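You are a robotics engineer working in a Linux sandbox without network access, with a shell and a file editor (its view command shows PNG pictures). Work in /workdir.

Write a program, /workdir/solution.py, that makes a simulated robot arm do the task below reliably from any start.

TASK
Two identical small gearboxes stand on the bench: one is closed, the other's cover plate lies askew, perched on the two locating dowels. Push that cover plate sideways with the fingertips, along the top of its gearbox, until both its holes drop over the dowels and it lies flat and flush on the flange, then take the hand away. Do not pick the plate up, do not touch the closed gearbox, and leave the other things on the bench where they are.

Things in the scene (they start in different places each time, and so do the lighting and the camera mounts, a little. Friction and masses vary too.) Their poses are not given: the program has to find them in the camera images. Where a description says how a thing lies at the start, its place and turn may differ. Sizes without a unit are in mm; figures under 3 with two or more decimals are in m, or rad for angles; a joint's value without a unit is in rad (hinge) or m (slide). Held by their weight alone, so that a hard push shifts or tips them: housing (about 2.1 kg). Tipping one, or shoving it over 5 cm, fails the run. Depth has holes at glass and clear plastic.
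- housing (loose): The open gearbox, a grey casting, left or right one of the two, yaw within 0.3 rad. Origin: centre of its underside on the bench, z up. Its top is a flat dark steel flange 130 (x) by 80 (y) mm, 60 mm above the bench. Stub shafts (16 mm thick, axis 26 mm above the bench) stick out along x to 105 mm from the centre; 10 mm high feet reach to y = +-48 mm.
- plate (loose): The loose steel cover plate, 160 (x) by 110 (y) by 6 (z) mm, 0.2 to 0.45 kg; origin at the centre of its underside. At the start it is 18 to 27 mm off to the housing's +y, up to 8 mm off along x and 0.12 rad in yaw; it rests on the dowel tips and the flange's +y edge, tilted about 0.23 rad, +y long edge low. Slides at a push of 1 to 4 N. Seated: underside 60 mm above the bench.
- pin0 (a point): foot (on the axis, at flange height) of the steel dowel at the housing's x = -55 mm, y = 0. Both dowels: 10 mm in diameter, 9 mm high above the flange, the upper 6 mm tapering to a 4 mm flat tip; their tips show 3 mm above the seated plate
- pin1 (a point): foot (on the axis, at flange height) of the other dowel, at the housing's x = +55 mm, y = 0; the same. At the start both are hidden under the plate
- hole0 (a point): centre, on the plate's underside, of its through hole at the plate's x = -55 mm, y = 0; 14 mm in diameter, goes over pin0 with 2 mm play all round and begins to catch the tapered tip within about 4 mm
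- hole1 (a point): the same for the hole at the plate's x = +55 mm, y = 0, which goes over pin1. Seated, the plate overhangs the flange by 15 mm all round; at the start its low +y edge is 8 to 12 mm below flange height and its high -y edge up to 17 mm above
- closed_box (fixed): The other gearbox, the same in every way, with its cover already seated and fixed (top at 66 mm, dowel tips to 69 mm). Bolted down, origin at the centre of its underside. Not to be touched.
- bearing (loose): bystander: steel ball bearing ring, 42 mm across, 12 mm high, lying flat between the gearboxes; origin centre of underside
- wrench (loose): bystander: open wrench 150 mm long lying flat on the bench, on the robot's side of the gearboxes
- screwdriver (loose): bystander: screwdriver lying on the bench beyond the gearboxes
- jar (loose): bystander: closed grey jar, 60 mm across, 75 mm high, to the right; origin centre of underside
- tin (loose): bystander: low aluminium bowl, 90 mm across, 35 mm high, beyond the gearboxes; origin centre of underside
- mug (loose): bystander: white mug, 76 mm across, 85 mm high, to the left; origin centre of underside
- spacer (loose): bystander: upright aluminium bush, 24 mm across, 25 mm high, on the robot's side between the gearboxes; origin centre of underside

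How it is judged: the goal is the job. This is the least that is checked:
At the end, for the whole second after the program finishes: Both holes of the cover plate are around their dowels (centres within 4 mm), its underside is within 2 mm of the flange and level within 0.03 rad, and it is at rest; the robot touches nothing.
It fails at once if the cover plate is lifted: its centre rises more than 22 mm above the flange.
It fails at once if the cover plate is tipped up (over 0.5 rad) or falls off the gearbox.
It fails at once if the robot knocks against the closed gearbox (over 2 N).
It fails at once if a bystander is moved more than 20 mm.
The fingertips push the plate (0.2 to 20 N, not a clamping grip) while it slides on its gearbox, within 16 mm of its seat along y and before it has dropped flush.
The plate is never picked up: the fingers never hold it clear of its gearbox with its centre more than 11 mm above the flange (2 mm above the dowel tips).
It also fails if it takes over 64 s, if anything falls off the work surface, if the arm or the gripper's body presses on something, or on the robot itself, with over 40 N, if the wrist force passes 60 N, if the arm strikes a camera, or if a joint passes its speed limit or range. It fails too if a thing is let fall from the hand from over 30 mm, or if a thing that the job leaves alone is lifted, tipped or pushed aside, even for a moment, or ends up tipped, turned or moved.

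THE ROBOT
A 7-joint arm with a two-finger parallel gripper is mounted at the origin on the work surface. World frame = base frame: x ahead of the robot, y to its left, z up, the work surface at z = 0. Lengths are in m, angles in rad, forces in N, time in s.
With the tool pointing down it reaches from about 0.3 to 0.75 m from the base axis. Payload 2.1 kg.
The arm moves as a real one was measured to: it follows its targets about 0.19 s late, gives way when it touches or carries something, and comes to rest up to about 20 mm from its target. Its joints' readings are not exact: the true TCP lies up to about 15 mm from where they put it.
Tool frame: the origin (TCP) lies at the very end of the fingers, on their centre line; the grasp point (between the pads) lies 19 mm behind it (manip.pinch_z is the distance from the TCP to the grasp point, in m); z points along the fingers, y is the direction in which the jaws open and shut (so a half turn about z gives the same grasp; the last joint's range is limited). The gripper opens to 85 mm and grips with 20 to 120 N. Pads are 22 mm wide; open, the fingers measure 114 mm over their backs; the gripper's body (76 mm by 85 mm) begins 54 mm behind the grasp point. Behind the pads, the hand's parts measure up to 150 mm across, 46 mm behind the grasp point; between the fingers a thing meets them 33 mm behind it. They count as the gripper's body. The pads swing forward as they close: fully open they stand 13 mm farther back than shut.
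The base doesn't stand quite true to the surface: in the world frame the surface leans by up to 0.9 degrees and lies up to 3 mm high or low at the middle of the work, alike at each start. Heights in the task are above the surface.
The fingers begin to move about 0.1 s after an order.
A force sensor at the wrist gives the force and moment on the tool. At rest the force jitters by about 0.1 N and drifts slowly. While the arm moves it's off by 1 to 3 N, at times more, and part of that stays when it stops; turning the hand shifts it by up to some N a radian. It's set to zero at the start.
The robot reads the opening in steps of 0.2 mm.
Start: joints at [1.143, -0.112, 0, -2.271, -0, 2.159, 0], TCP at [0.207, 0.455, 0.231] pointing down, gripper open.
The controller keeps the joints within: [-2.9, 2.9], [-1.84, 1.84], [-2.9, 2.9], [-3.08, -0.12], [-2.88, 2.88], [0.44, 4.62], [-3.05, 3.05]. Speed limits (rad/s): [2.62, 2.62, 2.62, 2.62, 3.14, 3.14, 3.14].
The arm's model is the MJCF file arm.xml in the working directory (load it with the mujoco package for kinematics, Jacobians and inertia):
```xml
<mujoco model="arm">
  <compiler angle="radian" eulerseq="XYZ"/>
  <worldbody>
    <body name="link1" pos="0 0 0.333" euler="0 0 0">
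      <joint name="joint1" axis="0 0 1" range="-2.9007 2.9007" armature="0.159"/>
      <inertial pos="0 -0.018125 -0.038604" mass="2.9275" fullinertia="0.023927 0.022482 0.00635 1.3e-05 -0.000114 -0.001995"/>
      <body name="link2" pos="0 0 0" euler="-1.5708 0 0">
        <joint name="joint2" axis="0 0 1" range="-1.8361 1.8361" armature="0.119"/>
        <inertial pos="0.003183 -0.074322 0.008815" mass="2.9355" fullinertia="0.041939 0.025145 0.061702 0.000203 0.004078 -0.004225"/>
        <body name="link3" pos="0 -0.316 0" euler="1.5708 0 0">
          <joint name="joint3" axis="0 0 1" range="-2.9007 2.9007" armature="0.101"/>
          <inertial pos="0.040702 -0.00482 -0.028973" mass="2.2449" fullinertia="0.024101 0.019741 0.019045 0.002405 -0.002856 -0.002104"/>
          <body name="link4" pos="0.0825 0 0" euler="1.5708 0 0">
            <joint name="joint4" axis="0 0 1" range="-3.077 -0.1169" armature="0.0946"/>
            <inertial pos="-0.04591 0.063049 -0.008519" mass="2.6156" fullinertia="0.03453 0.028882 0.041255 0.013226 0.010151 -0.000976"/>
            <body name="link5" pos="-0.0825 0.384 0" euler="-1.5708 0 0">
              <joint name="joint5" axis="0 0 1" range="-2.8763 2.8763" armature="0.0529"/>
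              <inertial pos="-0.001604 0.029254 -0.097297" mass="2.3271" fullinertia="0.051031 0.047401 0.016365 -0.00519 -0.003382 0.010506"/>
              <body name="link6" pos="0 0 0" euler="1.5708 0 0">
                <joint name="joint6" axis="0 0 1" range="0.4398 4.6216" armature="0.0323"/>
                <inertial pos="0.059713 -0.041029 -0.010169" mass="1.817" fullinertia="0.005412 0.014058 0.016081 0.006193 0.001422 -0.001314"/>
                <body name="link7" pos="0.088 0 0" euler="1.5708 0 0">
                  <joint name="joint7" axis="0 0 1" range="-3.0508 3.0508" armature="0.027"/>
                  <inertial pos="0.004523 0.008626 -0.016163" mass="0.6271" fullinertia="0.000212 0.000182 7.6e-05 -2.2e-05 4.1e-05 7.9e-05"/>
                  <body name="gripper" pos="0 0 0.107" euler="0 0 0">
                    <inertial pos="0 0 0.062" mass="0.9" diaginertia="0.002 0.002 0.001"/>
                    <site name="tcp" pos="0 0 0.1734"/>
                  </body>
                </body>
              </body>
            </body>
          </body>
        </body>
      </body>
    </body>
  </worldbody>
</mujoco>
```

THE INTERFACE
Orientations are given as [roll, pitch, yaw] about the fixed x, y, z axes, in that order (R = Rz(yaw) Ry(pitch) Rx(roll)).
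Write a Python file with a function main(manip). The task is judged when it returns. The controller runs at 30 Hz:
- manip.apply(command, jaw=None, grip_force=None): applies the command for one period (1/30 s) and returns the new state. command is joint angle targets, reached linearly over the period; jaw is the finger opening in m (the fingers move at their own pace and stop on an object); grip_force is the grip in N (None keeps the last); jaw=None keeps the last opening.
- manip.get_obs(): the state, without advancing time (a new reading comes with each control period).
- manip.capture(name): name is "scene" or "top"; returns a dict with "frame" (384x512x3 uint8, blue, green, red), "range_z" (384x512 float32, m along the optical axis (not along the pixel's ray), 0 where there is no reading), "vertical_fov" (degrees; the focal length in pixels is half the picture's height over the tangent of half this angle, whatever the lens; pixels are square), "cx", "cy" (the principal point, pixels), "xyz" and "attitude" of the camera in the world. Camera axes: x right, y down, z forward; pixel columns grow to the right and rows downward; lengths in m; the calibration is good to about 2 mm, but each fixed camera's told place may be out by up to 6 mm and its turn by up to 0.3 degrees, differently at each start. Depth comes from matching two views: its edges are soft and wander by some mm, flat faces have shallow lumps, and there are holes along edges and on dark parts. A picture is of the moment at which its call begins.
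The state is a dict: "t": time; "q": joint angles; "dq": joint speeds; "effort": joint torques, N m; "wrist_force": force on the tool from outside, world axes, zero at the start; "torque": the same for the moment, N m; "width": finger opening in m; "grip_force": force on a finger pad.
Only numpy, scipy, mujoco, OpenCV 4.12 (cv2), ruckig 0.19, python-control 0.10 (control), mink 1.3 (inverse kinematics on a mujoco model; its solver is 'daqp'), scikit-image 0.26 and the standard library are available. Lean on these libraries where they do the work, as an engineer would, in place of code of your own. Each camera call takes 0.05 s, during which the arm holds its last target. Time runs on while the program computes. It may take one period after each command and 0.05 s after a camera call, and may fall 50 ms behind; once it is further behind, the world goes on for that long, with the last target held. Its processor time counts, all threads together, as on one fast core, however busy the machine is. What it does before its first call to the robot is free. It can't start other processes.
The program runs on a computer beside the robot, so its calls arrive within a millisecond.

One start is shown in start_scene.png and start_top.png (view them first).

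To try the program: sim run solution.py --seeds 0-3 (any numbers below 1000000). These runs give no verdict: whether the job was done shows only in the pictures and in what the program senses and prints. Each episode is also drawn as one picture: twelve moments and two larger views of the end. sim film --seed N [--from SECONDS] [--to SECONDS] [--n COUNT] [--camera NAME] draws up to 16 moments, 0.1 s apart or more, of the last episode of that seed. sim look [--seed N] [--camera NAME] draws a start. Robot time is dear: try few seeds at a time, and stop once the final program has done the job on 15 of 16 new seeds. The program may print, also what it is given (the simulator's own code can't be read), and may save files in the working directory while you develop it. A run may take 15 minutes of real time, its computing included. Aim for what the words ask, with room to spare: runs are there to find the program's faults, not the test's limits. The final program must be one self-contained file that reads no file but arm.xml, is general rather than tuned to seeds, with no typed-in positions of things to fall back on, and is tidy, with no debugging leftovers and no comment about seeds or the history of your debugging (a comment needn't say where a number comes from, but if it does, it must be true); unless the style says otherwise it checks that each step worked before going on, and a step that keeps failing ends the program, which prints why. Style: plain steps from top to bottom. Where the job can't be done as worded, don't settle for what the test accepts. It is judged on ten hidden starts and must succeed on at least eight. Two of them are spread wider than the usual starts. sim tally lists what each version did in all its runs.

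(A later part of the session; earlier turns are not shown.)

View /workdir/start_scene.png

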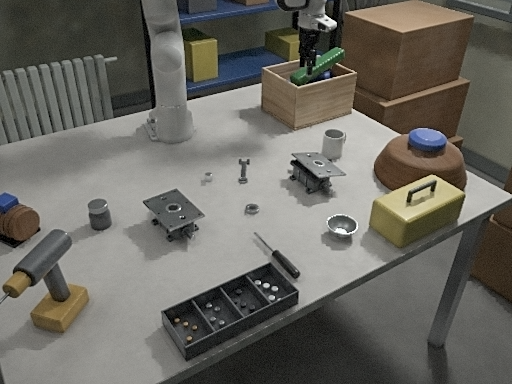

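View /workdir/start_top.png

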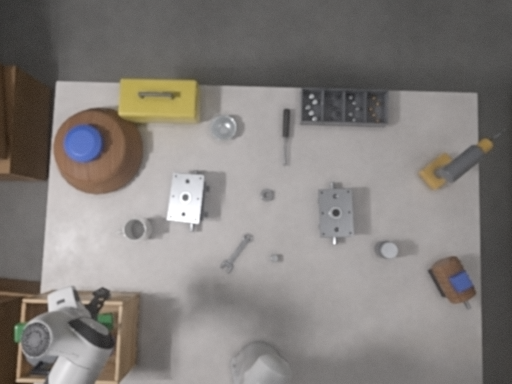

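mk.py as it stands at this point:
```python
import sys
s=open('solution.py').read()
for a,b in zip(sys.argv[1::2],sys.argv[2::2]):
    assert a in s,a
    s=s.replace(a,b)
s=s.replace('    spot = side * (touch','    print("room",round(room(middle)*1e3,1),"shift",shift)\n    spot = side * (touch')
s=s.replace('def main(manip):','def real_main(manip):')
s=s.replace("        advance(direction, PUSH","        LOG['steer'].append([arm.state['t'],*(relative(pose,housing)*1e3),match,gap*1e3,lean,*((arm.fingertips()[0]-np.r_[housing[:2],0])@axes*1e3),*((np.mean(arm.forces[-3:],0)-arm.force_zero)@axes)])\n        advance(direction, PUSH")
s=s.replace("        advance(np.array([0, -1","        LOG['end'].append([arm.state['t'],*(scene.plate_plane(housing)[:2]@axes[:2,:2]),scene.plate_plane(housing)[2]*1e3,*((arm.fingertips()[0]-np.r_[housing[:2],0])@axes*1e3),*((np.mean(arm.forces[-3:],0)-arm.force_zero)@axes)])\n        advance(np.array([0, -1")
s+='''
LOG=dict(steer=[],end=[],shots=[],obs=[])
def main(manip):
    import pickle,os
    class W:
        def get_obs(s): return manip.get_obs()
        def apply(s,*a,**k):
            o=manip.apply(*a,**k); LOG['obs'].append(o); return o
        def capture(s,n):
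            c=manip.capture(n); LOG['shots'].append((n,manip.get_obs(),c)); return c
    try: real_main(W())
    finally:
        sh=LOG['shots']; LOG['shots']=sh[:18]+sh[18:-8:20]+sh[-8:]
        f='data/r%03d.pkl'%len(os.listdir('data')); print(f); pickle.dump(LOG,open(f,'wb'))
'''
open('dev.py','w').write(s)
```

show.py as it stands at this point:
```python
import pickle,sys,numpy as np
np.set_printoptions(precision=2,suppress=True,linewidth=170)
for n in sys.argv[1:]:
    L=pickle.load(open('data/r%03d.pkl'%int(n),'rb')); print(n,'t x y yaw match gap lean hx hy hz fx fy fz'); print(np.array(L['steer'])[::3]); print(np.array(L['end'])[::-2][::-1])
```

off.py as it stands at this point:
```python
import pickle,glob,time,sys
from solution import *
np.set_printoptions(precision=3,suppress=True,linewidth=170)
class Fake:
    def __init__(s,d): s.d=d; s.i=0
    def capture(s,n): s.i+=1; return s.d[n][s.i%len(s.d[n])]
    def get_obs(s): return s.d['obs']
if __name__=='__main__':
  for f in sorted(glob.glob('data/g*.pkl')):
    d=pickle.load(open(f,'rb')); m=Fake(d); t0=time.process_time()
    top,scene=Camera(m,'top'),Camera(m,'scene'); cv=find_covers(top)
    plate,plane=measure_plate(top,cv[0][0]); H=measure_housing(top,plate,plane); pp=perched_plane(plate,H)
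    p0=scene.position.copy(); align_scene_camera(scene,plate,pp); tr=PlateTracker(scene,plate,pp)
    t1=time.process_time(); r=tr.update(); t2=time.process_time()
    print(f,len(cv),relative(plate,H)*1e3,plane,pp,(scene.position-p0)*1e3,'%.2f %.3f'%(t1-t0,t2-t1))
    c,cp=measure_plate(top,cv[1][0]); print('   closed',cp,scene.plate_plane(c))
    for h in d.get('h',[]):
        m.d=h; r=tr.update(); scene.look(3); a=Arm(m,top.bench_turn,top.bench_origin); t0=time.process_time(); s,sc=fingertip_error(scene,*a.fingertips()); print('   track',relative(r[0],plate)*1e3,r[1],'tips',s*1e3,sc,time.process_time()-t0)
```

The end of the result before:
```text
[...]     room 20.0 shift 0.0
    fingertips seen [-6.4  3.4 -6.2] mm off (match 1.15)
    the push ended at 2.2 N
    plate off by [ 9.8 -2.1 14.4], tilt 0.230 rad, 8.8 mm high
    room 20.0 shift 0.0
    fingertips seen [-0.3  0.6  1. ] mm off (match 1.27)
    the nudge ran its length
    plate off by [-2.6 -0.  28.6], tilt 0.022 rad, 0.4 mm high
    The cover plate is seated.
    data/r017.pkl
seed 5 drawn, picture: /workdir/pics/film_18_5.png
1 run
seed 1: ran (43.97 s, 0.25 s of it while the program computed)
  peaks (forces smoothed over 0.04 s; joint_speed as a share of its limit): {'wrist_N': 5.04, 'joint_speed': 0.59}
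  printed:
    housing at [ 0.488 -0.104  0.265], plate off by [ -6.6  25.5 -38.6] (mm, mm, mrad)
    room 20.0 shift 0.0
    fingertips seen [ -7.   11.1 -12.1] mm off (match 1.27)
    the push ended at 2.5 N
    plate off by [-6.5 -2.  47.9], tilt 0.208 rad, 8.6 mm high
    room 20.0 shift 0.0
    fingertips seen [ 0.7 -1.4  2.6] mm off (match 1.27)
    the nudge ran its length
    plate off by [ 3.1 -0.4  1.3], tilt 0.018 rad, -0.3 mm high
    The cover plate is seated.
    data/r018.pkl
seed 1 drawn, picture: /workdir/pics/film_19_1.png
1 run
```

```bash
cd /workdir; python3 -m pyflakes solution.py 2>&1 | head; sed -n '1,55p;/^# -* the steps/,$p' solution.py; sim run solution.py --seeds 100-103
```

```text
"""Slide the askew cover plate onto its gearbox's dowels with the fingertips.

The top camera measures the plate against its housing. The open fingers then go
down behind the plate's low edge and push it up the slope: two contacts square
it to the housing, and the pads' friction steers it along x while the scene
camera follows it. Positions are in the bench frame (z = 0 on the bench).
"""
import itertools

import cv2
import mink
import mujoco
import numpy as np
import ruckig
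from scipy.spatial.transform import Rotation

cv2.setNumThreads(1)

# The gearbox
PLATE_HALF = np.array([0.080, 0.055])
PLATE_THICK = 0.006
FLANGE_X, FLANGE_Y, FLANGE_Z = 0.065, 0.040, 0.060
SEATED_TOP = FLANGE_Z + PLATE_THICK
SHAFT_END, SHAFT_RADIUS, SHAFT_Z = 0.105, 0.008, 0.028
HOLE_X = 0.055
PERCH_SLOPE = 0.009 / 0.038        # from the rim of a dowel's tip to the flange's edge
LOW_SIDE = np.array([0, 1])
CATCH = 0.007                      # y offset below which the holes begin to reach the tips
BORE_RADIUS = 0.013                # the dark disc in the middle of the plate
BOLTS = np.array([[x, y, 0] for x in (-0.068, 0, 0.068) for y in (-0.044, 0.044)])

# The hand and how it moves
DT = 1 / 30
JAW = 0.085
TIP_BACK = 0.013                   # open fingertips stand this far behind the TCP
PAD_HALF = 0.011
LINK_HALF, LINK_ABOVE = 0.020, 0.028   # the wider links, which begin this far above the tips
PAD_Y = JAW / 2 + 0.005            # middle of a pad, from the hand's centre line
TRAVEL_Z, HOVER_Z, PUSH_Z = 0.27, 0.115, 0.042     # heights of the fingertips
STAND_OFF = 0.010
PUSH_SPEED = 0.003
YIELD = 0.001                      # m/s of rise per newton with which the plate's edge lifts the pads
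FORCE_LIMIT = 7.5
LAST_START = 46.0                  # a push begun later could not be finished in time


class Failure(Exception):
    """A step did not work; the message says why."""


# ---------------------------------------------------------------- geometry

def yaw_matrix(yaw):
    return Rotation.from_euler("z", yaw).as_matrix()

# ---------------------------------------------------------------- the steps

def edge_reach(offset, side):
    """How far out along side (a housing axis) the fingers' middle is when one meets the plate."""
    return offset[:2] @ side + PLATE_HALF @ abs(side) + PAD_HALF + (PAD_Y + 0.004) * abs(offset[2])


def choose_spot(obstacles, housing, offset, side):
    """Where the fingers can go down beside the plate's edge, clear of it and of its neighbours."""
    along = abs(side[::-1])
    touch = edge_reach(offset, side)
    local = (obstacles[:, :2] - housing[:2]) @ yaw_matrix(housing[2])[:2, :2]
    tall = obstacles[:, 2] > PUSH_Z + LINK_ABOVE
    out = local @ side - touch

    def room(middle):
        aside = abs(local @ along - middle)
        in_way = (out > -PAD_HALF) & np.where(tall, aside < 0.08, abs(aside - PAD_Y) < 0.018)
        return (out - np.where(tall, LINK_HALF, PAD_HALF))[in_way].min(initial=2 * STAND_OFF)

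    shifts = np.array([0, -0.1, 0.1, -0.2, 0.2]) * (PLATE_HALF @ along)
    shift = max(shifts, key=lambda s: room(offset[:2] @ along / 2 + s) - 0.3 * abs(s))
    middle = offset[:2] @ along / 2 + shift
    if room(middle) < 0.004:
        raise Failure("there is no room for the fingers beside the plate")
    spot = side * (touch + room(middle) / 2) + along * middle
    return place([[*spot, 0]], housing)[0, 0, :2]


def lower_hand(arm, scene, spot, yaw):
    """Check the fingertips' place in the scene camera, then put them down on the spot."""
    arm.move([*spot, TRAVEL_Z, yaw], 0.4)
    arm.move_to_height(HOVER_Z, 0.25)
    arm.settle()
    scene.look(4)
    shift, match = fingertip_error(scene, *arm.fingertips())
    print(f"fingertips seen {np.round(shift * 1000, 1)} mm off (match {match:.2f})")
    if match < 0.5:
        raise Failure("the scene camera does not find the fingertips")
    arm.correct(shift)
    arm.move([*spot, HOVER_Z - 0.01, yaw], 0.05)
    arm.settle()
    arm.zero_force()
    if not arm.move([*spot, PUSH_Z, yaw], 0.04, force_limit=4):
        raise Failure("the fingers met something on the way down")
    arm.settle()
    arm.zero_force()


def steer_plate(arm, scene, tracker, housing, start):
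    """Push up the slope, steering x and yaw to zero before the holes reach the dowels."""
    axes = yaw_matrix(housing[2])
    offset, square = start.copy(), arm.target[3]
    deadline = arm.state["t"] + 22

    def hand_y():
        return (arm.fingertips()[0][:2] - housing[:2]) @ axes[:2, 1]

    def advance(direction, speed, turn=0.0):
        """Three commands, which with a picture take 0.15 s."""
        for _ in range(3):
            give = np.clip(YIELD * arm.force()[2], -0.001, 0.002) * (arm.load() > 1)
            arm.step(arm.target + np.r_[axes @ direction * speed + [0, 0, give], turn] * 0.05)

    def may_push():
        return arm.load() < FORCE_LIMIT and arm.state["t"] < deadline

    # Far from the dowels the plate slides in one plane, and the camera follows it.
    while offset[1] > CATCH and may_push():
        pose, match = tracker.update()
        if match < 0.4:
            return "the camera lost the plate"
        offset += 0.6 * (relative(pose, housing) - offset)
        gap = hand_y() - edge_reach(offset, LOW_SIDE)
        if gap < -0.012:
            return "the fingers passed the plate's edge without moving it"
        lean, turn = 0.0, 0.0
        touching = start[1] - offset[1] > 0.0007 or arm.load() > 1.2
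        if touching:
            # The edge sticks to the pads while the plate squares up, so the edge is what is steered.
            edge_x = offset[0] - PLATE_HALF[1] * offset[2]
            lean = np.clip(-edge_x / max(0.5 * (offset[1] - CATCH), 0.004), -1.3, 1.3)
            turn = (square - np.clip(1.5 * offset[2], -0.04, 0.04) - arm.target[3]) / 1.5
        direction = np.array([lean, -1, PERCH_SLOPE * touching]) / np.hypot(lean, 1)
        advance(direction, PUSH_SPEED * (2 if gap > 0.006 and not touching else 1), turn)

    # Then straight on until it drops, stopping before it could tip over the dowels.
    end = hand_y() - offset[1] + 0.002
    while hand_y() > end and may_push():
        scene.look()
        if np.hypot(*scene.plate_plane(housing)[:2]) < 0.07:
            return "the plate dropped"
        advance(np.array([0, -1, PERCH_SLOPE]), PUSH_SPEED)
    return f"the push ended at {arm.load():.1f} N"


def nudge_plate(arm, housing, side):
    """Push the plate a little past its seat, unless the dowels stop it first."""
    outward = yaw_matrix(housing[2])[:2, :2] @ side
    distance = (arm.target[:2] - housing[:2]) @ outward - edge_reach(np.zeros(3), side)
    distance += abs(side) @ [0.005, 0.002]
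    free = arm.move(arm.target - np.r_[outward * distance, 0, 0], 2 * PUSH_SPEED, FORCE_LIMIT)
    return "the nudge ran its length" if free else "the nudge met its force limit"


def withdraw(arm, housing, side, home):
    """Back off the plate's edge, then leave the top camera's view of the gearbox."""
    outward = yaw_matrix(housing[2])[:2, :2] @ side
    arm.move(arm.target + np.r_[outward * 0.008, 0, 0], 0.03)
    arm.settle()
    arm.move_to_height(TRAVEL_Z, 0.25)
    arm.move(home, 0.4)


def seat_cover(manip):
    # 1. Find the askew plate and the housing under it.
    top, scene = Camera(manip, "top"), Camera(manip, "scene")
    covers = find_covers(top)
    if not covers or np.hypot(*covers[0][1][:2]) < 0.12:
        raise Failure("no tilted cover plate is in sight")
    plate, plane = measure_plate(top, covers[0][0])
    housing = measure_housing(top, plate, plane)
    offset = relative(plate, housing)
    print(f"housing at {housing.round(3)}, plate off by {np.round(offset * 1000, 1)} (mm, mm, mrad)")
    if abs(offset[0]) > 0.016 or not 0.01 < offset[1] < 0.036:
        raise Failure("the housing was not found under the plate")

    # 2. Note what the fingers must keep clear of, and ready the scene camera.
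    points = top.cloud().reshape(-1, 3)
    points = points[points[:, 2] > PUSH_Z - 0.008]
    local = abs((points[:, :2] - plate[:2]) @ yaw_matrix(plate[2])[:2, :2])
    obstacles = points[(local > PLATE_HALF + [0.012, 0.01]).any(1)]
    plane = perched_plane(plate, housing)
    align_scene_camera(scene, plate, plane)

    arm = Arm(manip, top.bench_turn, top.bench_origin)
    arm.move_to_height(TRAVEL_Z, 0.2)
    home = arm.target.copy()
    side = LOW_SIDE
    for attempt in itertools.count():
        # 3. Push: first from the low edge, and after that from wherever the plate sticks out.
        spot = choose_spot(obstacles, housing, offset, side)
        try:
            lower_hand(arm, scene, spot, housing[2] + np.pi / 2 * abs(side[1]))
        except Failure:
            arm.move_to_height(TRAVEL_Z, 0.1)
            raise
        if attempt == 0:
            print(steer_plate(arm, scene, PlateTracker(scene, plate, plane), housing, offset))
        else:
            print(nudge_plate(arm, housing, side))

        # 4. Take the hand away and check that the plate lies flat at flange height.
        withdraw(arm, housing, side, home)
        top.look(4)
        scene.look(4)
        plate, plane = measure_plate(top, housing)
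        plane = (plane + scene.plate_plane(plate)) / 2
        offset = relative(plate, housing)
        tilt, lift = np.hypot(*plane[:2]), plane[2] - SEATED_TOP
        print(f"plate off by {np.round(offset * 1000, 1)}, tilt {tilt:.3f} rad, {lift * 1000:.1f} mm high")
        if tilt < 0.055 and lift < 0.003:
            return
        if arm.state["t"] > LAST_START:
            raise Failure("the plate is still not seated, and there is no time for another push")
        axis = int(abs(offset[1]) > max(abs(offset[0]), 0.003))
        side = np.eye(2)[axis] * np.copysign(1, offset[axis])


def main(manip):
    try:
        seat_cover(manip)
        print("The cover plate is seated.")
    except Failure as reason:
        print(f"Stopped: {reason}.")
seed 100: ran (28.88 s, 0.17 s of it while the program computed)
  peaks (forces smoothed over 0.04 s; joint_speed as a share of its limit): {'wrist_N': 3.37, 'joint_speed': 0.38}
  printed:
    housing at [ 0.612  0.099 -0.293], plate off by [-6.8 28.8 54.8] (mm, mm, mrad)
    fingertips seen [-0.3 -9.7 -3.9] mm off (match 1.28)
    the plate dropped
    plate off by [-0.8  2.  47.7], tilt 0.018 rad, -0.1 mm high
    The cover plate is seated.
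seed 101: ran (61.53 s, 0.15 s of it while the program computed)
  peaks (forces smoothed over 0.04 s; joint_speed as a share of its limit): {'wrist_N': 8.82, 'joint_speed': 0.81}
  printed:
    housing at [ 0.453 -0.26   0.052], plate off by [ -4.4  27.3 -20.5] (mm, mm, mrad)
    fingertips seen [-1.   0.2 -0.3] mm off (match 1.24)
    the push ended at 8.2 N
    plate off by [ 0.4 14.3 -3.6], tilt 0.230 rad, 6.1 mm high
    fingertips seen [-1.4 -0.5 -1.7] mm off (match 1.30)
    the nudge met its force limit
    plate off by [ 0.8 14.1  8.7], tilt 0.225 rad, 6.3 mm high
    fingertips seen [-0.6 -1.  -2.3] mm off (match 1.28)
    the nudge met its force limit
    plate off by [ 0.8 14.1  5.3], tilt 0.236 rad, 6.4 mm high
    Stopped: the plate is still not seated, and there is no time for another push.
seed 102: ran (26.52 s, 0.17 s of it while the program computed)
  peaks (forces smoothed over 0.04 s; joint_speed as a share of its limit): {'wrist_N': 2.72, 'joint_speed': 0.37}
  printed:
    housing at [ 0.563  0.236 -0.123], plate off by [-3.9 24.2 66.6] (mm, mm, mrad)
    fingertips seen [ 0.3  4.  -3.1] mm off (match 1.24)
    the camera lost the plate
    plate off by [ 0.7  5.3 -2.2], tilt 0.009 rad, 0.6 mm high
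    The cover plate is seated.
seed 103: ran (27.17 s, 0.16 s of it while the program computed)
  peaks (forces smoothed over 0.04 s; joint_speed as a share of its limit): {'wrist_N': 3.92, 'joint_speed': 0.5}
  printed:
    housing at [ 0.49  -0.289  0.216], plate off by [-0.8 24.8  3.8] (mm, mm, mrad)
    fingertips seen [ 1.  10.2 -4.3] mm off (match 1.30)
    the plate dropped
    plate off by [-0.1  1.7 13.3], tilt 0.013 rad, 0.2 mm high
    The cover plate is seated.
seed 100 drawn, picture: /workdir/pics/film_23_100.png
seed 101 drawn, picture: /workdir/pics/film_23_101.png
seed 102 drawn, picture: /workdir/pics/film_23_102.png
seed 103 drawn, picture: /workdir/pics/film_23_103.png
4 run
```

View /workdir/pics/film_23_101.png

View /workdir/pics/film_23_102.png

```bash
cd /workdir; python3 mk.py "LAST_START = 46.0" "LAST_START = 1.0"; sim run dev.py --seeds 101;  sim run dev.py --seeds 102; python3 show.py 19 20
```

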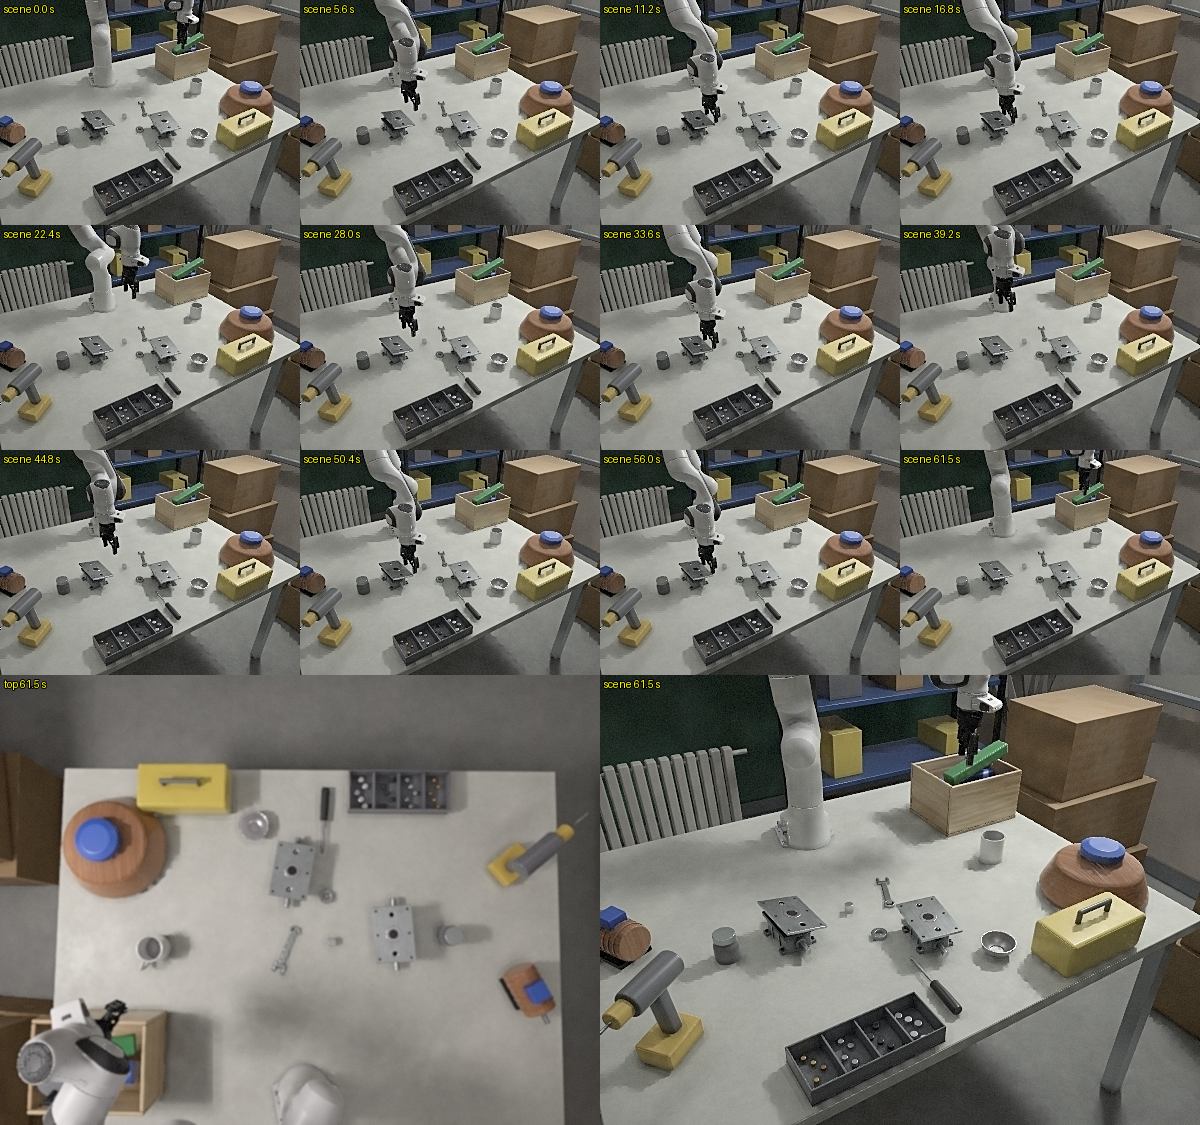

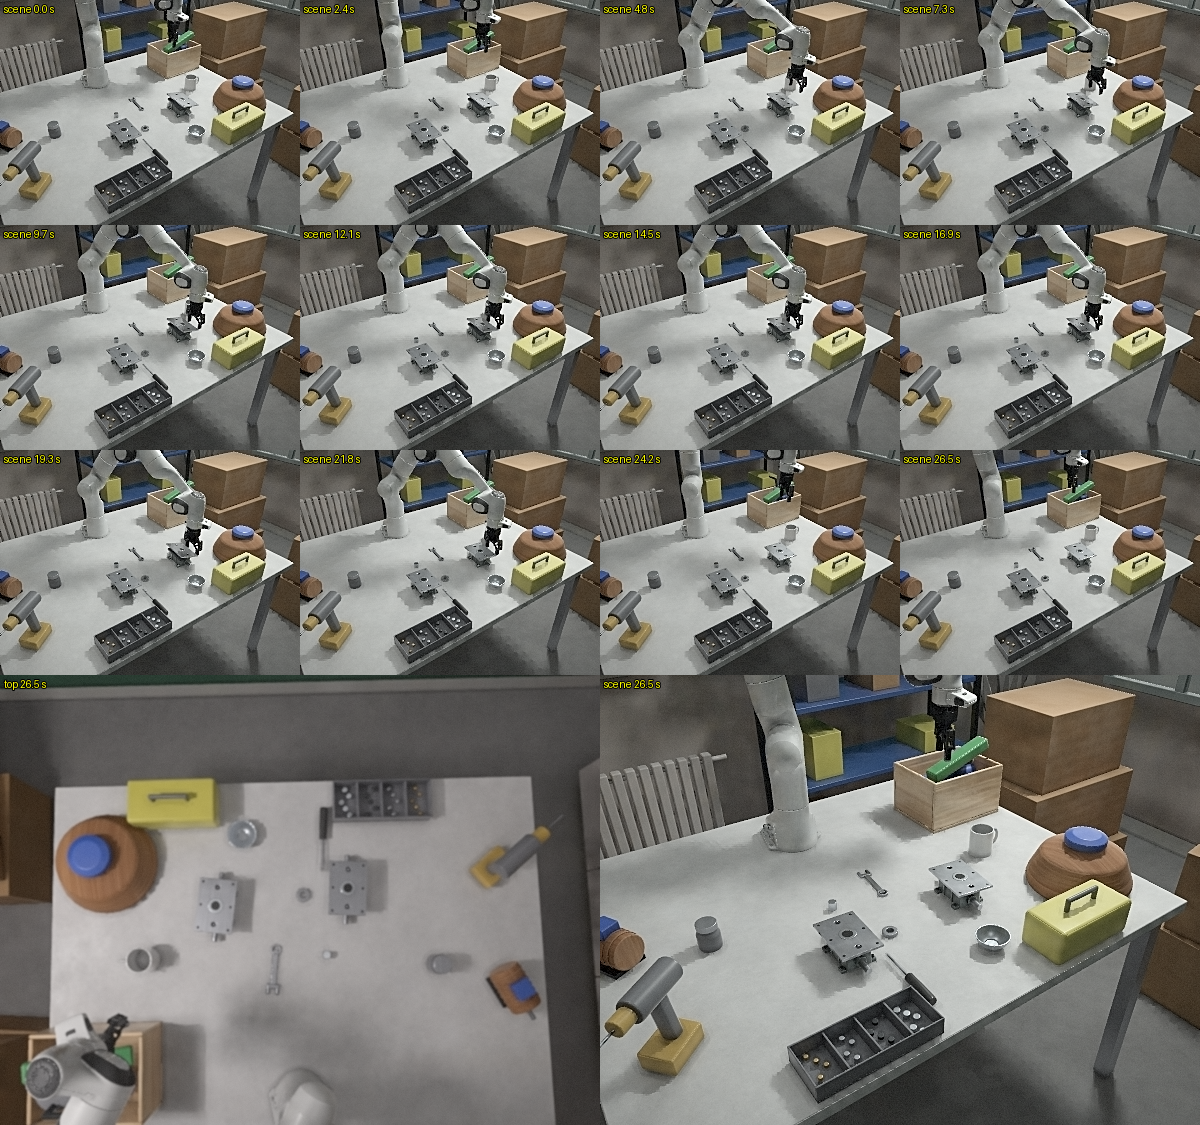

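```text
seed 101: ran (27.32 s, 0.25 s of it while the program computed)
  peaks (forces smoothed over 0.04 s; joint_speed as a share of its limit): {'wrist_N': 5.3, 'joint_speed': 0.76}
  printed:
    housing at [ 0.454 -0.26   0.051], plate off by [ -5.4  27.3 -14.3] (mm, mm, mrad)
    room 20.0 shift 0.0
    fingertips seen [-4.3 -2.7 -1.9] mm off (match 1.25)
    the camera lost the plate
    plate off by [-0.2  0.9 -6.6], tilt 0.003 rad, -0.1 mm high
    The cover plate is seated.
    data/r019.pkl
seed 101 drawn, picture: /workdir/pics/film_24_101.png
1 run
seed 102: ran (27.1 s, 0.25 s of it while the program computed)
  peaks (forces smoothed over 0.04 s; joint_speed as a share of its limit): {'wrist_N': 3.13, 'joint_speed': 0.37}
  printed:
    housing at [ 0.563  0.236 -0.129], plate off by [-4.1 24.2 72.9] (mm, mm, mrad)
    room 20.0 shift 0.0
    fingertips seen [ 1.3  2.4 -3.2] mm off (match 1.26)
    the camera lost the plate
    plate off by [0.5 5.3 7.7], tilt 0.015 rad, 1.0 mm high
    The cover plate is seated.
    data/r020.pkl
seed 102 drawn, picture: /workdir/pics/film_25_102.png
1 run
19 t x y yaw match gap lean hx hy hz fx fy fz
[[ 10.76  -5.43  27.28 -14.29   0.99  10.11   0.    -1.27 104.13  41.63   0.04   0.01  -0.12]
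 [ 11.41  -5.43  27.28 -11.79   0.99   8.76   0.    -3.33 102.73  41.69  -0.22  -0.01   0.21]
 [ 11.86  -5.19  27.02 -11.79   0.98   7.83   0.    -4.08 101.57  41.26  -0.34  -0.03   0.17]
 [ 12.31  -5.44  27.03  -9.29   0.95   4.31   0.    -2.57  97.85  42.3    0.17  -0.14  -0.15]
 [ 12.76  -5.45  26.79  -9.29   0.93   2.2    0.    -2.83  95.54  42.5   -0.05   0.21   0.09]
 [ 13.21  -5.45  26.79  -6.79   0.91   0.68   0.    -2.87  93.85  42.84  -0.31   0.06  -0.08]
 [ 13.66  -5.45  26.79  -9.29   0.9   -0.69   0.    -2.86  92.54  42.96  -0.05   0.24   0.06]
 [ 14.11  -5.7   26.8   -9.29   0.91  -0.99   0.52  -2.71  92.27  42.16  -0.48   1.07   0.86]
 [ 14.56  -5.68  27.29 -16.79   0.89  -1.86   0.48  -2.76  92.14  41.77  -0.92   2.81   1.35]
 [ 15.01  -5.45  26.79   0.71   0.86  -2.92   0.53  -3.23  90.42  41.62  -1.56   4.26   1.24]
 [ 15.46  -3.78  25.25  30.71   0.85  -4.46   0.59  -3.03  88.37  42.75  -3.06   4.31   1.45]
 [ 15.91  -0.54  20.22  40.71   0.83  -5.14   0.45   0.26  83.95  45.2   -1.19   2.19  -1.05]
 [ 16.36  -0.54  20.22  35.71   0.84  -4.28   0.38   0.64  83.92  45.46  -0.6    1.36  -1.01]
 [ 16.81  -0.3   19.96  25.71   0.83  -3.94   0.29   1.16  83.54  45.75   0.15   1.32  -0.84]
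 [ 17.26  -0.3   19.96  20.71   0.84  -3.52   0.23   1.43  83.48  45.43   0.03   2.52   0.26]
 [ 17.71  -0.56  19.73  10.71   0.84  -3.44   0.18   1.87  82.97  45.43  -0.42   3.62   1.1 ]
 [ 18.16  -0.6   19.    10.71   0.84  -3.6    0.2    2.    82.23  45.7    0.     4.41   0.52]
 [ 18.61  -0.7   17.06   8.21   0.82  -3.77   0.24   2.12  80.18  46.23  -0.14   4.06   0.45]
 [ 19.06  -0.56  15.1   15.71   0.83  -4.07   0.34   2.23  78.33  46.69  -0.35   4.24   0.3 ]
 [ 19.51   0.12  13.61  10.71   0.84  -3.82   0.21   2.33  76.82  47.08  -0.81   3.75   0.31]
 [ 19.96   0.67   9.92  13.21   0.85  -3.38   0.04   2.63  73.79  47.81  -0.49   3.33  -0.05]
 [ 20.41   0.67   9.92  13.21   0.85  -2.91   0.01   2.63  73.73  47.76  -0.77   4.08   0.55]
 [ 20.86   1.98   6.21  20.71   0.81  -3.52  -0.14   3.02  70.94  48.66  -0.68   3.7    0.63]]
[]
20 t x y yaw match gap lean hx hy hz fx fy fz
[[ 10.49  -4.06  24.2   72.86   1.    10.84   0.    -0.83 104.79  42.24   0.07   0.02  -0.01]
 [ 11.14  -4.    23.71  75.36   0.98   9.48   0.    -1.43 103.19  41.05   0.15   0.32   0.08]
 [ 11.59  -4.    23.71  75.36   0.96   7.1    0.    -1.   100.67  39.67   0.18   0.14  -0.08]
 [ 12.04  -3.96  23.47  72.86   0.92   4.33   0.    -1.37  97.67  40.63   0.06   0.08  -0.27]
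 [ 12.49  -3.93  23.23  72.86   0.88   2.93   0.98  -2.4   96.04  41.25   0.18   0.04  -0.03]
 [ 12.94  -3.93  23.23  72.86   0.89   1.69   0.98  -0.91  94.75  42.17   0.06  -0.02   0.11]
 [ 13.39  -3.93  23.23  72.86   0.89   0.52   0.98  -0.04  93.55  42.27   0.04  -0.01  -0.18]
 [ 13.84  -3.93  23.23  75.36   0.88  -0.49   0.99   0.78  92.58  42.44  -0.15   0.04  -0.12]
 [ 14.29  -3.9   22.99  75.36   0.87  -1.54   1.     1.75  91.42  42.64   0.08   0.09  -0.02]
 [ 14.74  -3.9   22.99  75.36   0.86  -1.96   1.     2.21  90.93  42.79  -0.16   0.31  -0.18]
 [ 15.19  -3.9   22.99  67.86   0.85  -2.31   0.97   2.79  90.3   42.96  -0.16   0.82  -0.35]
 [ 15.64  -3.77  22.02  57.86   0.85  -2.61   0.93   4.2   88.65  43.33  -0.14   0.83  -0.2 ]
 [ 16.09  -3.71  21.54  45.36   0.84  -2.57   0.89   5.07  87.63  43.55  -0.07   0.87  -0.26]
 [ 16.54  -3.36  20.85  35.36   0.84  -2.5    0.78   5.99  86.39  44.23  -0.09   0.78  -0.34]
 [ 16.99  -3.05  20.4   27.86   0.82  -2.5    0.72   6.65  85.58  44.61  -0.07   0.69  -0.79]
 [ 17.44  -2.95  19.67  20.36   0.79  -2.28   0.64   7.36  84.69  44.82  -0.16   0.53  -0.68]
 [ 17.89  -2.64  19.22   0.36   0.78  -1.84   0.48   8.24  83.69  45.03  -0.55   0.68  -0.57]
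 [ 18.34  -2.36  19.01   2.86   0.79  -1.92   0.46   8.52  83.44  45.11  -1.14   1.75   0.01]
 [ 18.79  -0.62  17.27   7.86   0.77  -2.08   0.29   9.93  81.97  45.39  -1.25   2.34   0.45]
 [ 19.24  -0.27  16.58  22.86   0.79  -2.83   0.32  10.69  80.98  45.57  -1.36   2.33   0.97]
 [ 19.69   1.72  14.87  27.86   0.77  -3.24   0.04  11.82  79.3   46.03  -1.16   2.33   0.47]
 [ 20.14   2.06  14.17  27.86   0.79  -3.53  -0.14  12.7   78.21  46.39  -0.75   1.87  -0.08]
 [ 20.59   2.39  11.76  32.86   0.78  -3.92  -0.14  12.68  76.17  46.92   0.22   1.78  -0.35]
 [ 21.04   3.24   7.21  40.36   0.75  -2.39  -0.23  11.39  73.63  47.85   0.77   0.94   0.09]]
[]
```

```bash
cd /workdir; cat > off3.py <<'E'
from off import *
ims=[]
for f in sorted(glob.glob('data/r*.pkl')):
    try: L=pickle.load(open(f,'rb'))
    except Exception: continue
    sh=L['shots']; m=Fake({'top':[c for n,o,c in sh[:7]]}); top=Camera(m,'top'); cv=find_covers(top)
    plate,plane=measure_plate(top,cv[0][0]); H=measure_housing(top,plate,plane); g=Patch(top,top.grey,plate,.3); h=Patch(top,np.nan_to_num(top.cloud()[...,2]),plate,.3)
    m.d={'top':[c for n,o,c in sh[-8:-4]]}; top.look(4); e,ep=measure_plate(top,H); g2=Patch(top,top.grey,plate,.3)
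    print(f,H,relative(plate,H)*1e3,relative(e,H)*1e3)
    if f[-7:-4] in('020','019','008'):
        r=[]
        for im,k in((g.image,1.2),(h.image,3000),(g2.image,1.2)):
            im=cv2.cvtColor(cv2.resize((im[50:-50,50:-50]*k).clip(0,255).astype('u1'),None,fx=2,fy=2),8)
            for P in(np.array([[-.065,0,.06],[-.065,-.04,.06],[.065,-.04,.06],[.065,0,.06]]),*[np.array([[k*.09,-.008,.028],[k*.105,-.008,.028],[k*.105,.008,.028],[k*.09,.008,.028]]) for k in(-1,1)]):
                cv2.polylines(im,[((((top.project(place(P,H)[0])-g.corner+.5)*4-50)*2-.5)*16).astype('i4')],False,(0,0,255),1,cv2.LINE_AA,4)
            r.append(im)
        ims.append(np.hstack(r))
cv2.imwrite('a.png',np.vstack(ims))
E
python3 off3.py
```

View /workdir/a.png

```text
data/r007.pkl [ 0.494 -0.126 -0.137] [  7.706  25.497 -20.536] [-0.791 -0.541 27.653]
data/r008.pkl [ 0.498  0.18  -0.067] [  -7.002   21.22  -125.179] [0.839 0.301 4.694]
data/r009.pkl [ 0.602  0.076 -0.243] [  1.629  26.352 -18.036] [-0.443  2.55   5.306]
data/r010.pkl [ 0.515 -0.206  0.054] [ -5.717  24.881 -17.619] [ -1.1     0.826 -15.   ]
data/r011.pkl [ 0.532  0.09  -0.277] [ 8.327 26.628 62.321] [ 0.551 -0.034 10.204]
data/r012.pkl [ 0.488 -0.104  0.268] [ -6.772  25.61  -42.321] [ 1.069  0.31  24.592]
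data/r013.pkl [ 0.602  0.076 -0.243] [  1.629  26.352 -18.036] [0.335 1.45  7.041]
data/r014.pkl [ 0.488 -0.104  0.268] [ -6.772  25.61  -42.321] [ 1.068 -0.039 28.265]
data/r015.pkl [ 0.515 -0.206  0.054] [ -5.717  24.881 -17.619] [-1.263  1.212 26.122]
data/r017.pkl [ 0.494 -0.126 -0.137] [  7.706  25.497 -20.536] [-2.543 -0.009 27.653]
data/r018.pkl [ 0.488 -0.104  0.268] [ -6.772  25.61  -42.321] [ 3.257 -0.545 19.898]
data/r019.pkl [ 0.454 -0.26   0.05 ] [ -5.523  27.46  -20.536] [-0.279  1.158 43.673]
data/r020.pkl [ 0.563  0.237 -0.126] [-3.958 23.958 69.94 ] [0.39  4.946 8.98 ]
```

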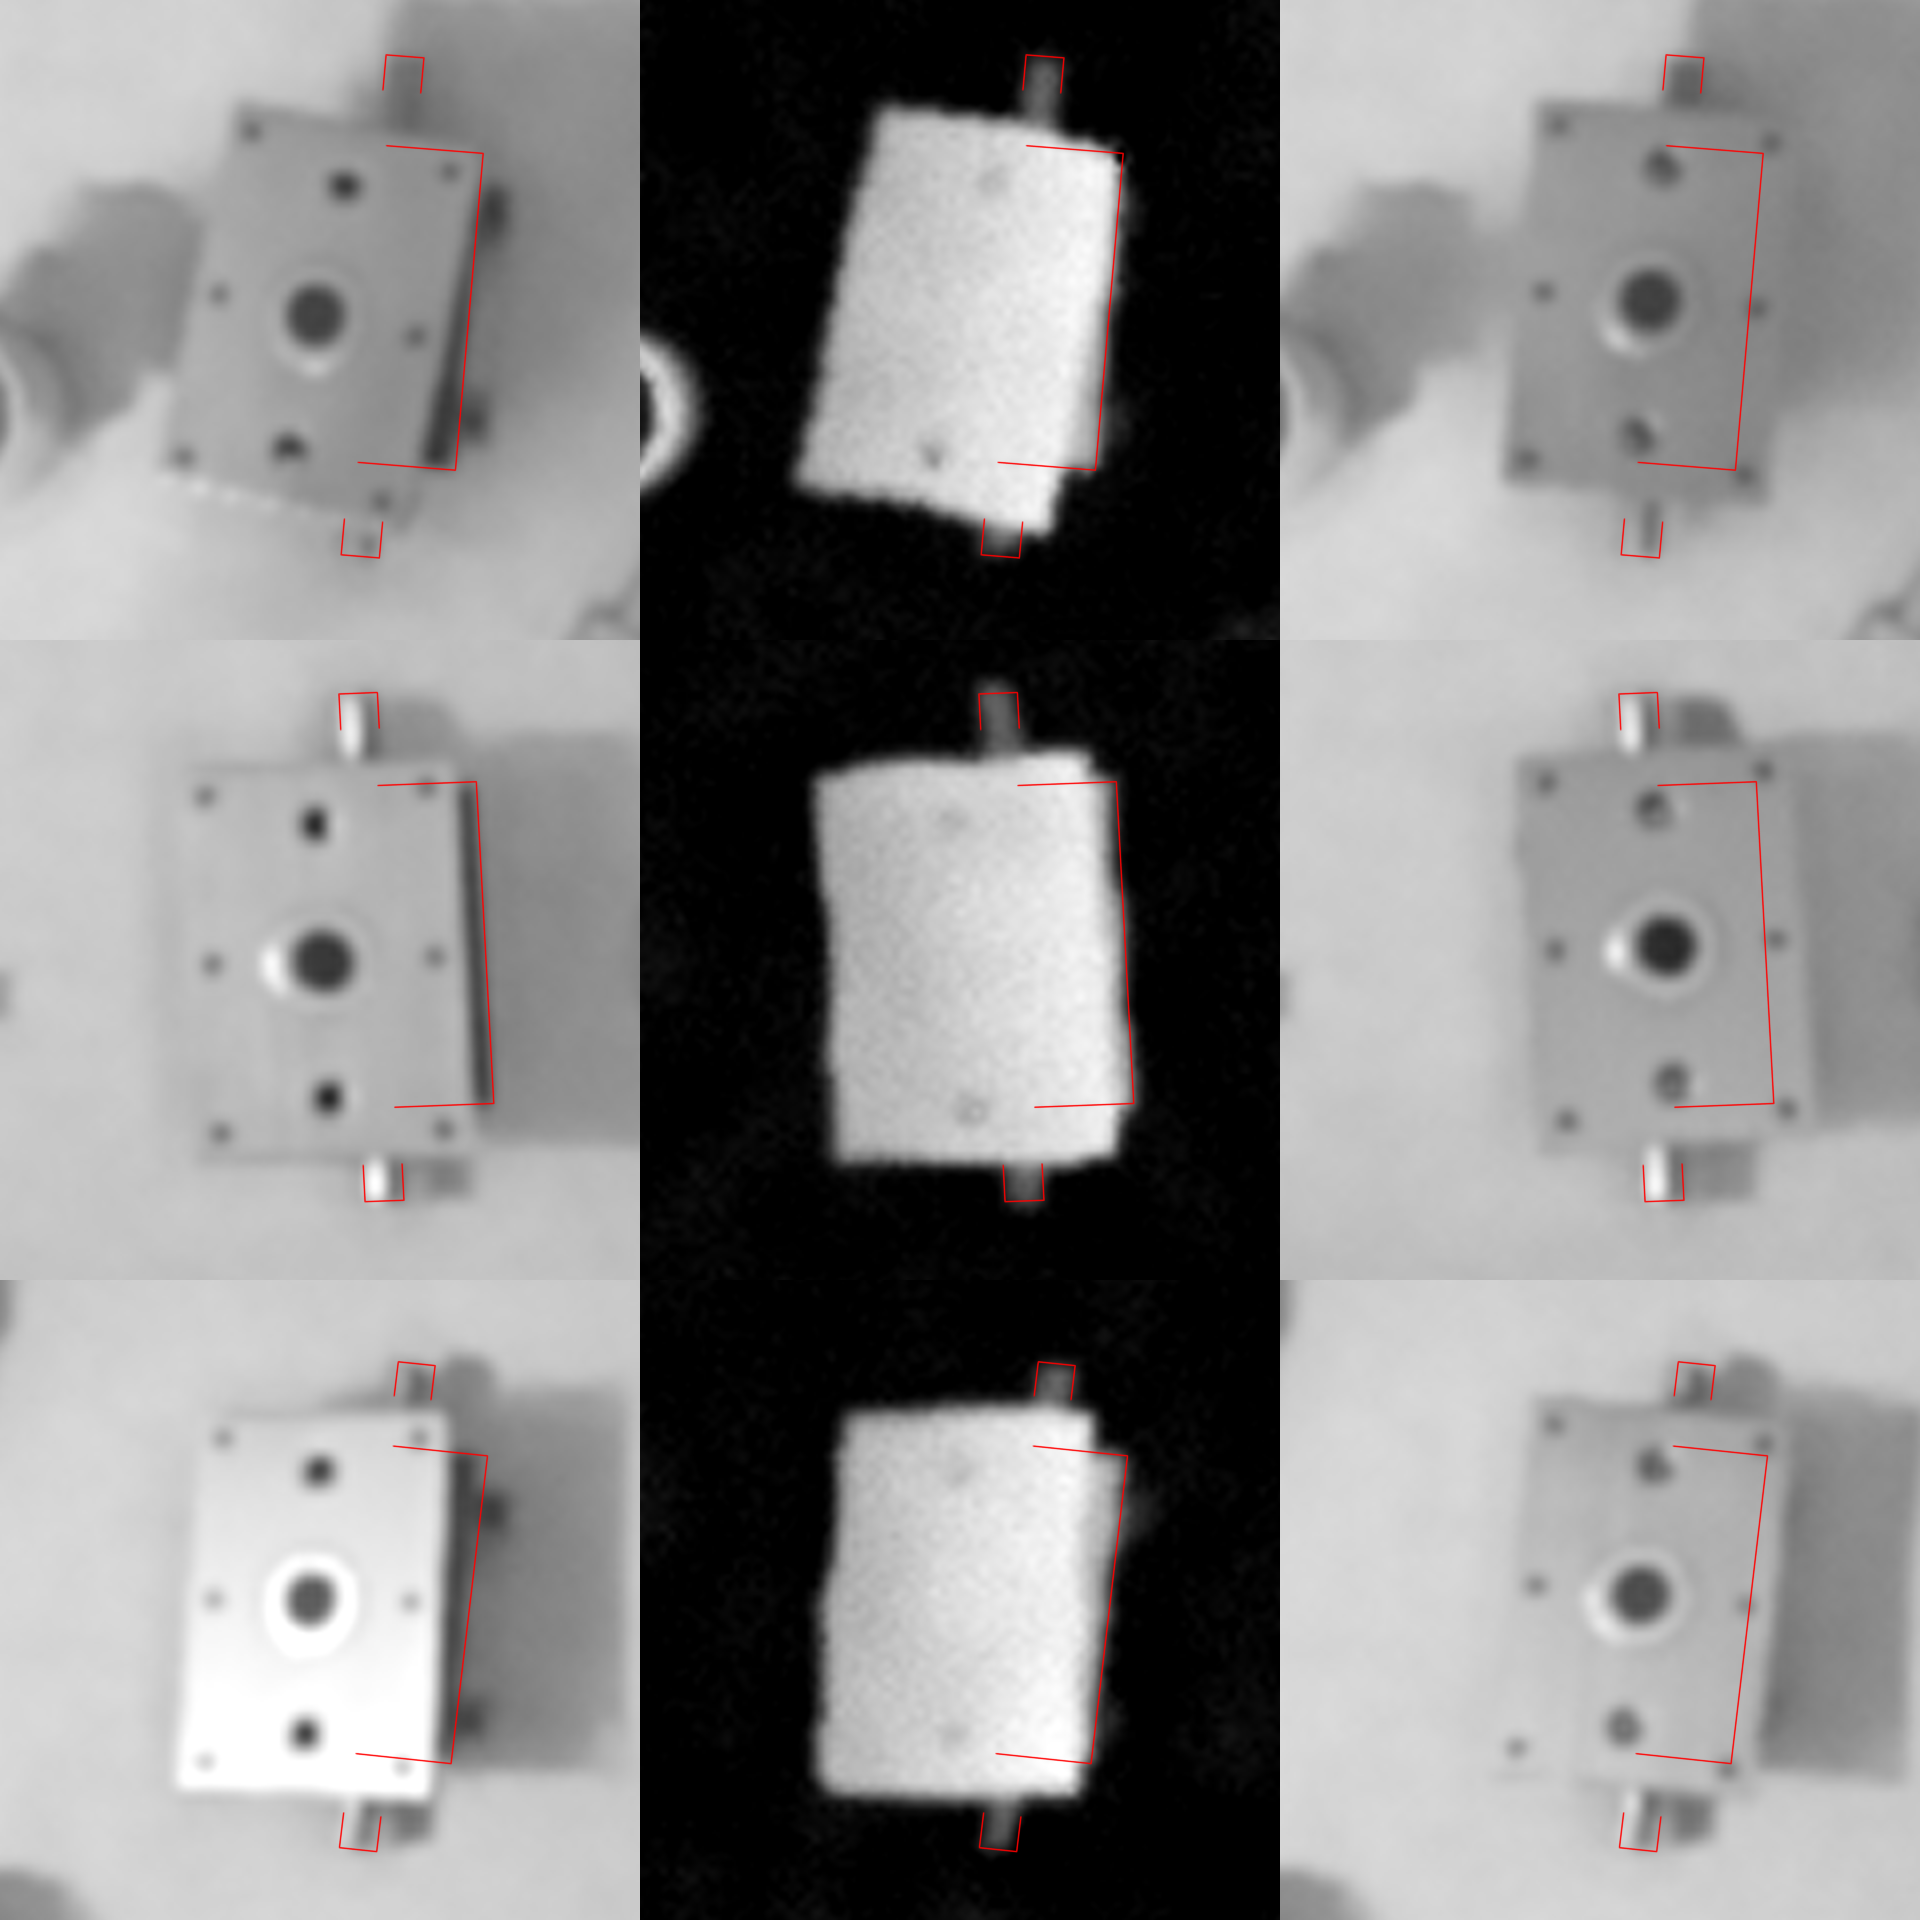

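```bash
cd /workdir; cat > off4.py <<'E'
from off import *
L=pickle.load(open('data/r019.pkl','rb')); sh=L['shots']; m=Fake({'top':[c for n,o,c in sh[:7]]}); top=Camera(m,'top'); cv=find_covers(top)
plate,plane=measure_plate(top,cv[0][0]); H=measure_housing(top,plate,plane)
m.d={'top':[c for n,o,c in sh[-8:-4]]}; top.look(4); e,ep=measure_plate(top,H); print(H,e,ep,tilt_matrix(*ep[:2]))
mk=mark_score(top,H); sp=Patch(top,top.grey,H,.8,2)
for dy in np.arange(-.08,.03,.01):
    s=np.array([[0,0,dy]]); print(round(e[2]+dy,3),mk(lambda p:on_plate(p,e,ep,s)),sp.at(on_plate(BOLTS,e,ep,s)))
E
python3 off4.py
```

```text
[ 0.454 -0.26   0.05 ] [ 0.454 -0.259  0.094] [ 0.    -0.005  0.065] [[ 1.     0.    -0.   ]
 [ 0.     1.     0.005]
 [ 0.    -0.005  1.   ]]
0.014 [183.207] [[ -8.67  -11.085 -10.875 -16.144  -7.026 -11.938]]
0.024 [190.012] [[-11.241 -13.711 -11.886 -16.672  -9.305 -13.93 ]]
0.034 [193.207] [[-13.509 -16.02  -12.881 -17.107 -11.604 -15.727]]
0.044 [193.59] [[-15.468 -17.723 -13.769 -17.183 -13.739 -16.844]]
0.054 [193.588] [[-16.937 -18.833 -14.4   -17.197 -15.075 -17.342]]
0.064 [193.577] [[-17.595 -19.08  -14.914 -16.931 -15.767 -17.095]]
0.074 [193.536] [[-17.343 -18.61  -15.027 -16.589 -15.609 -16.456]]
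0.084 [193.553] [[-16.139 -17.424 -15.058 -16.044 -14.828 -15.409]]
0.094 [193.592] [[-14.143 -15.662 -14.642 -15.393 -13.382 -14.028]]
0.104 [192.638] [[-11.315 -13.233 -14.126 -14.606 -11.752 -12.335]]
0.114 [184.495] [[ -8.313 -10.534 -13.268 -13.539  -9.702 -10.386]]
```

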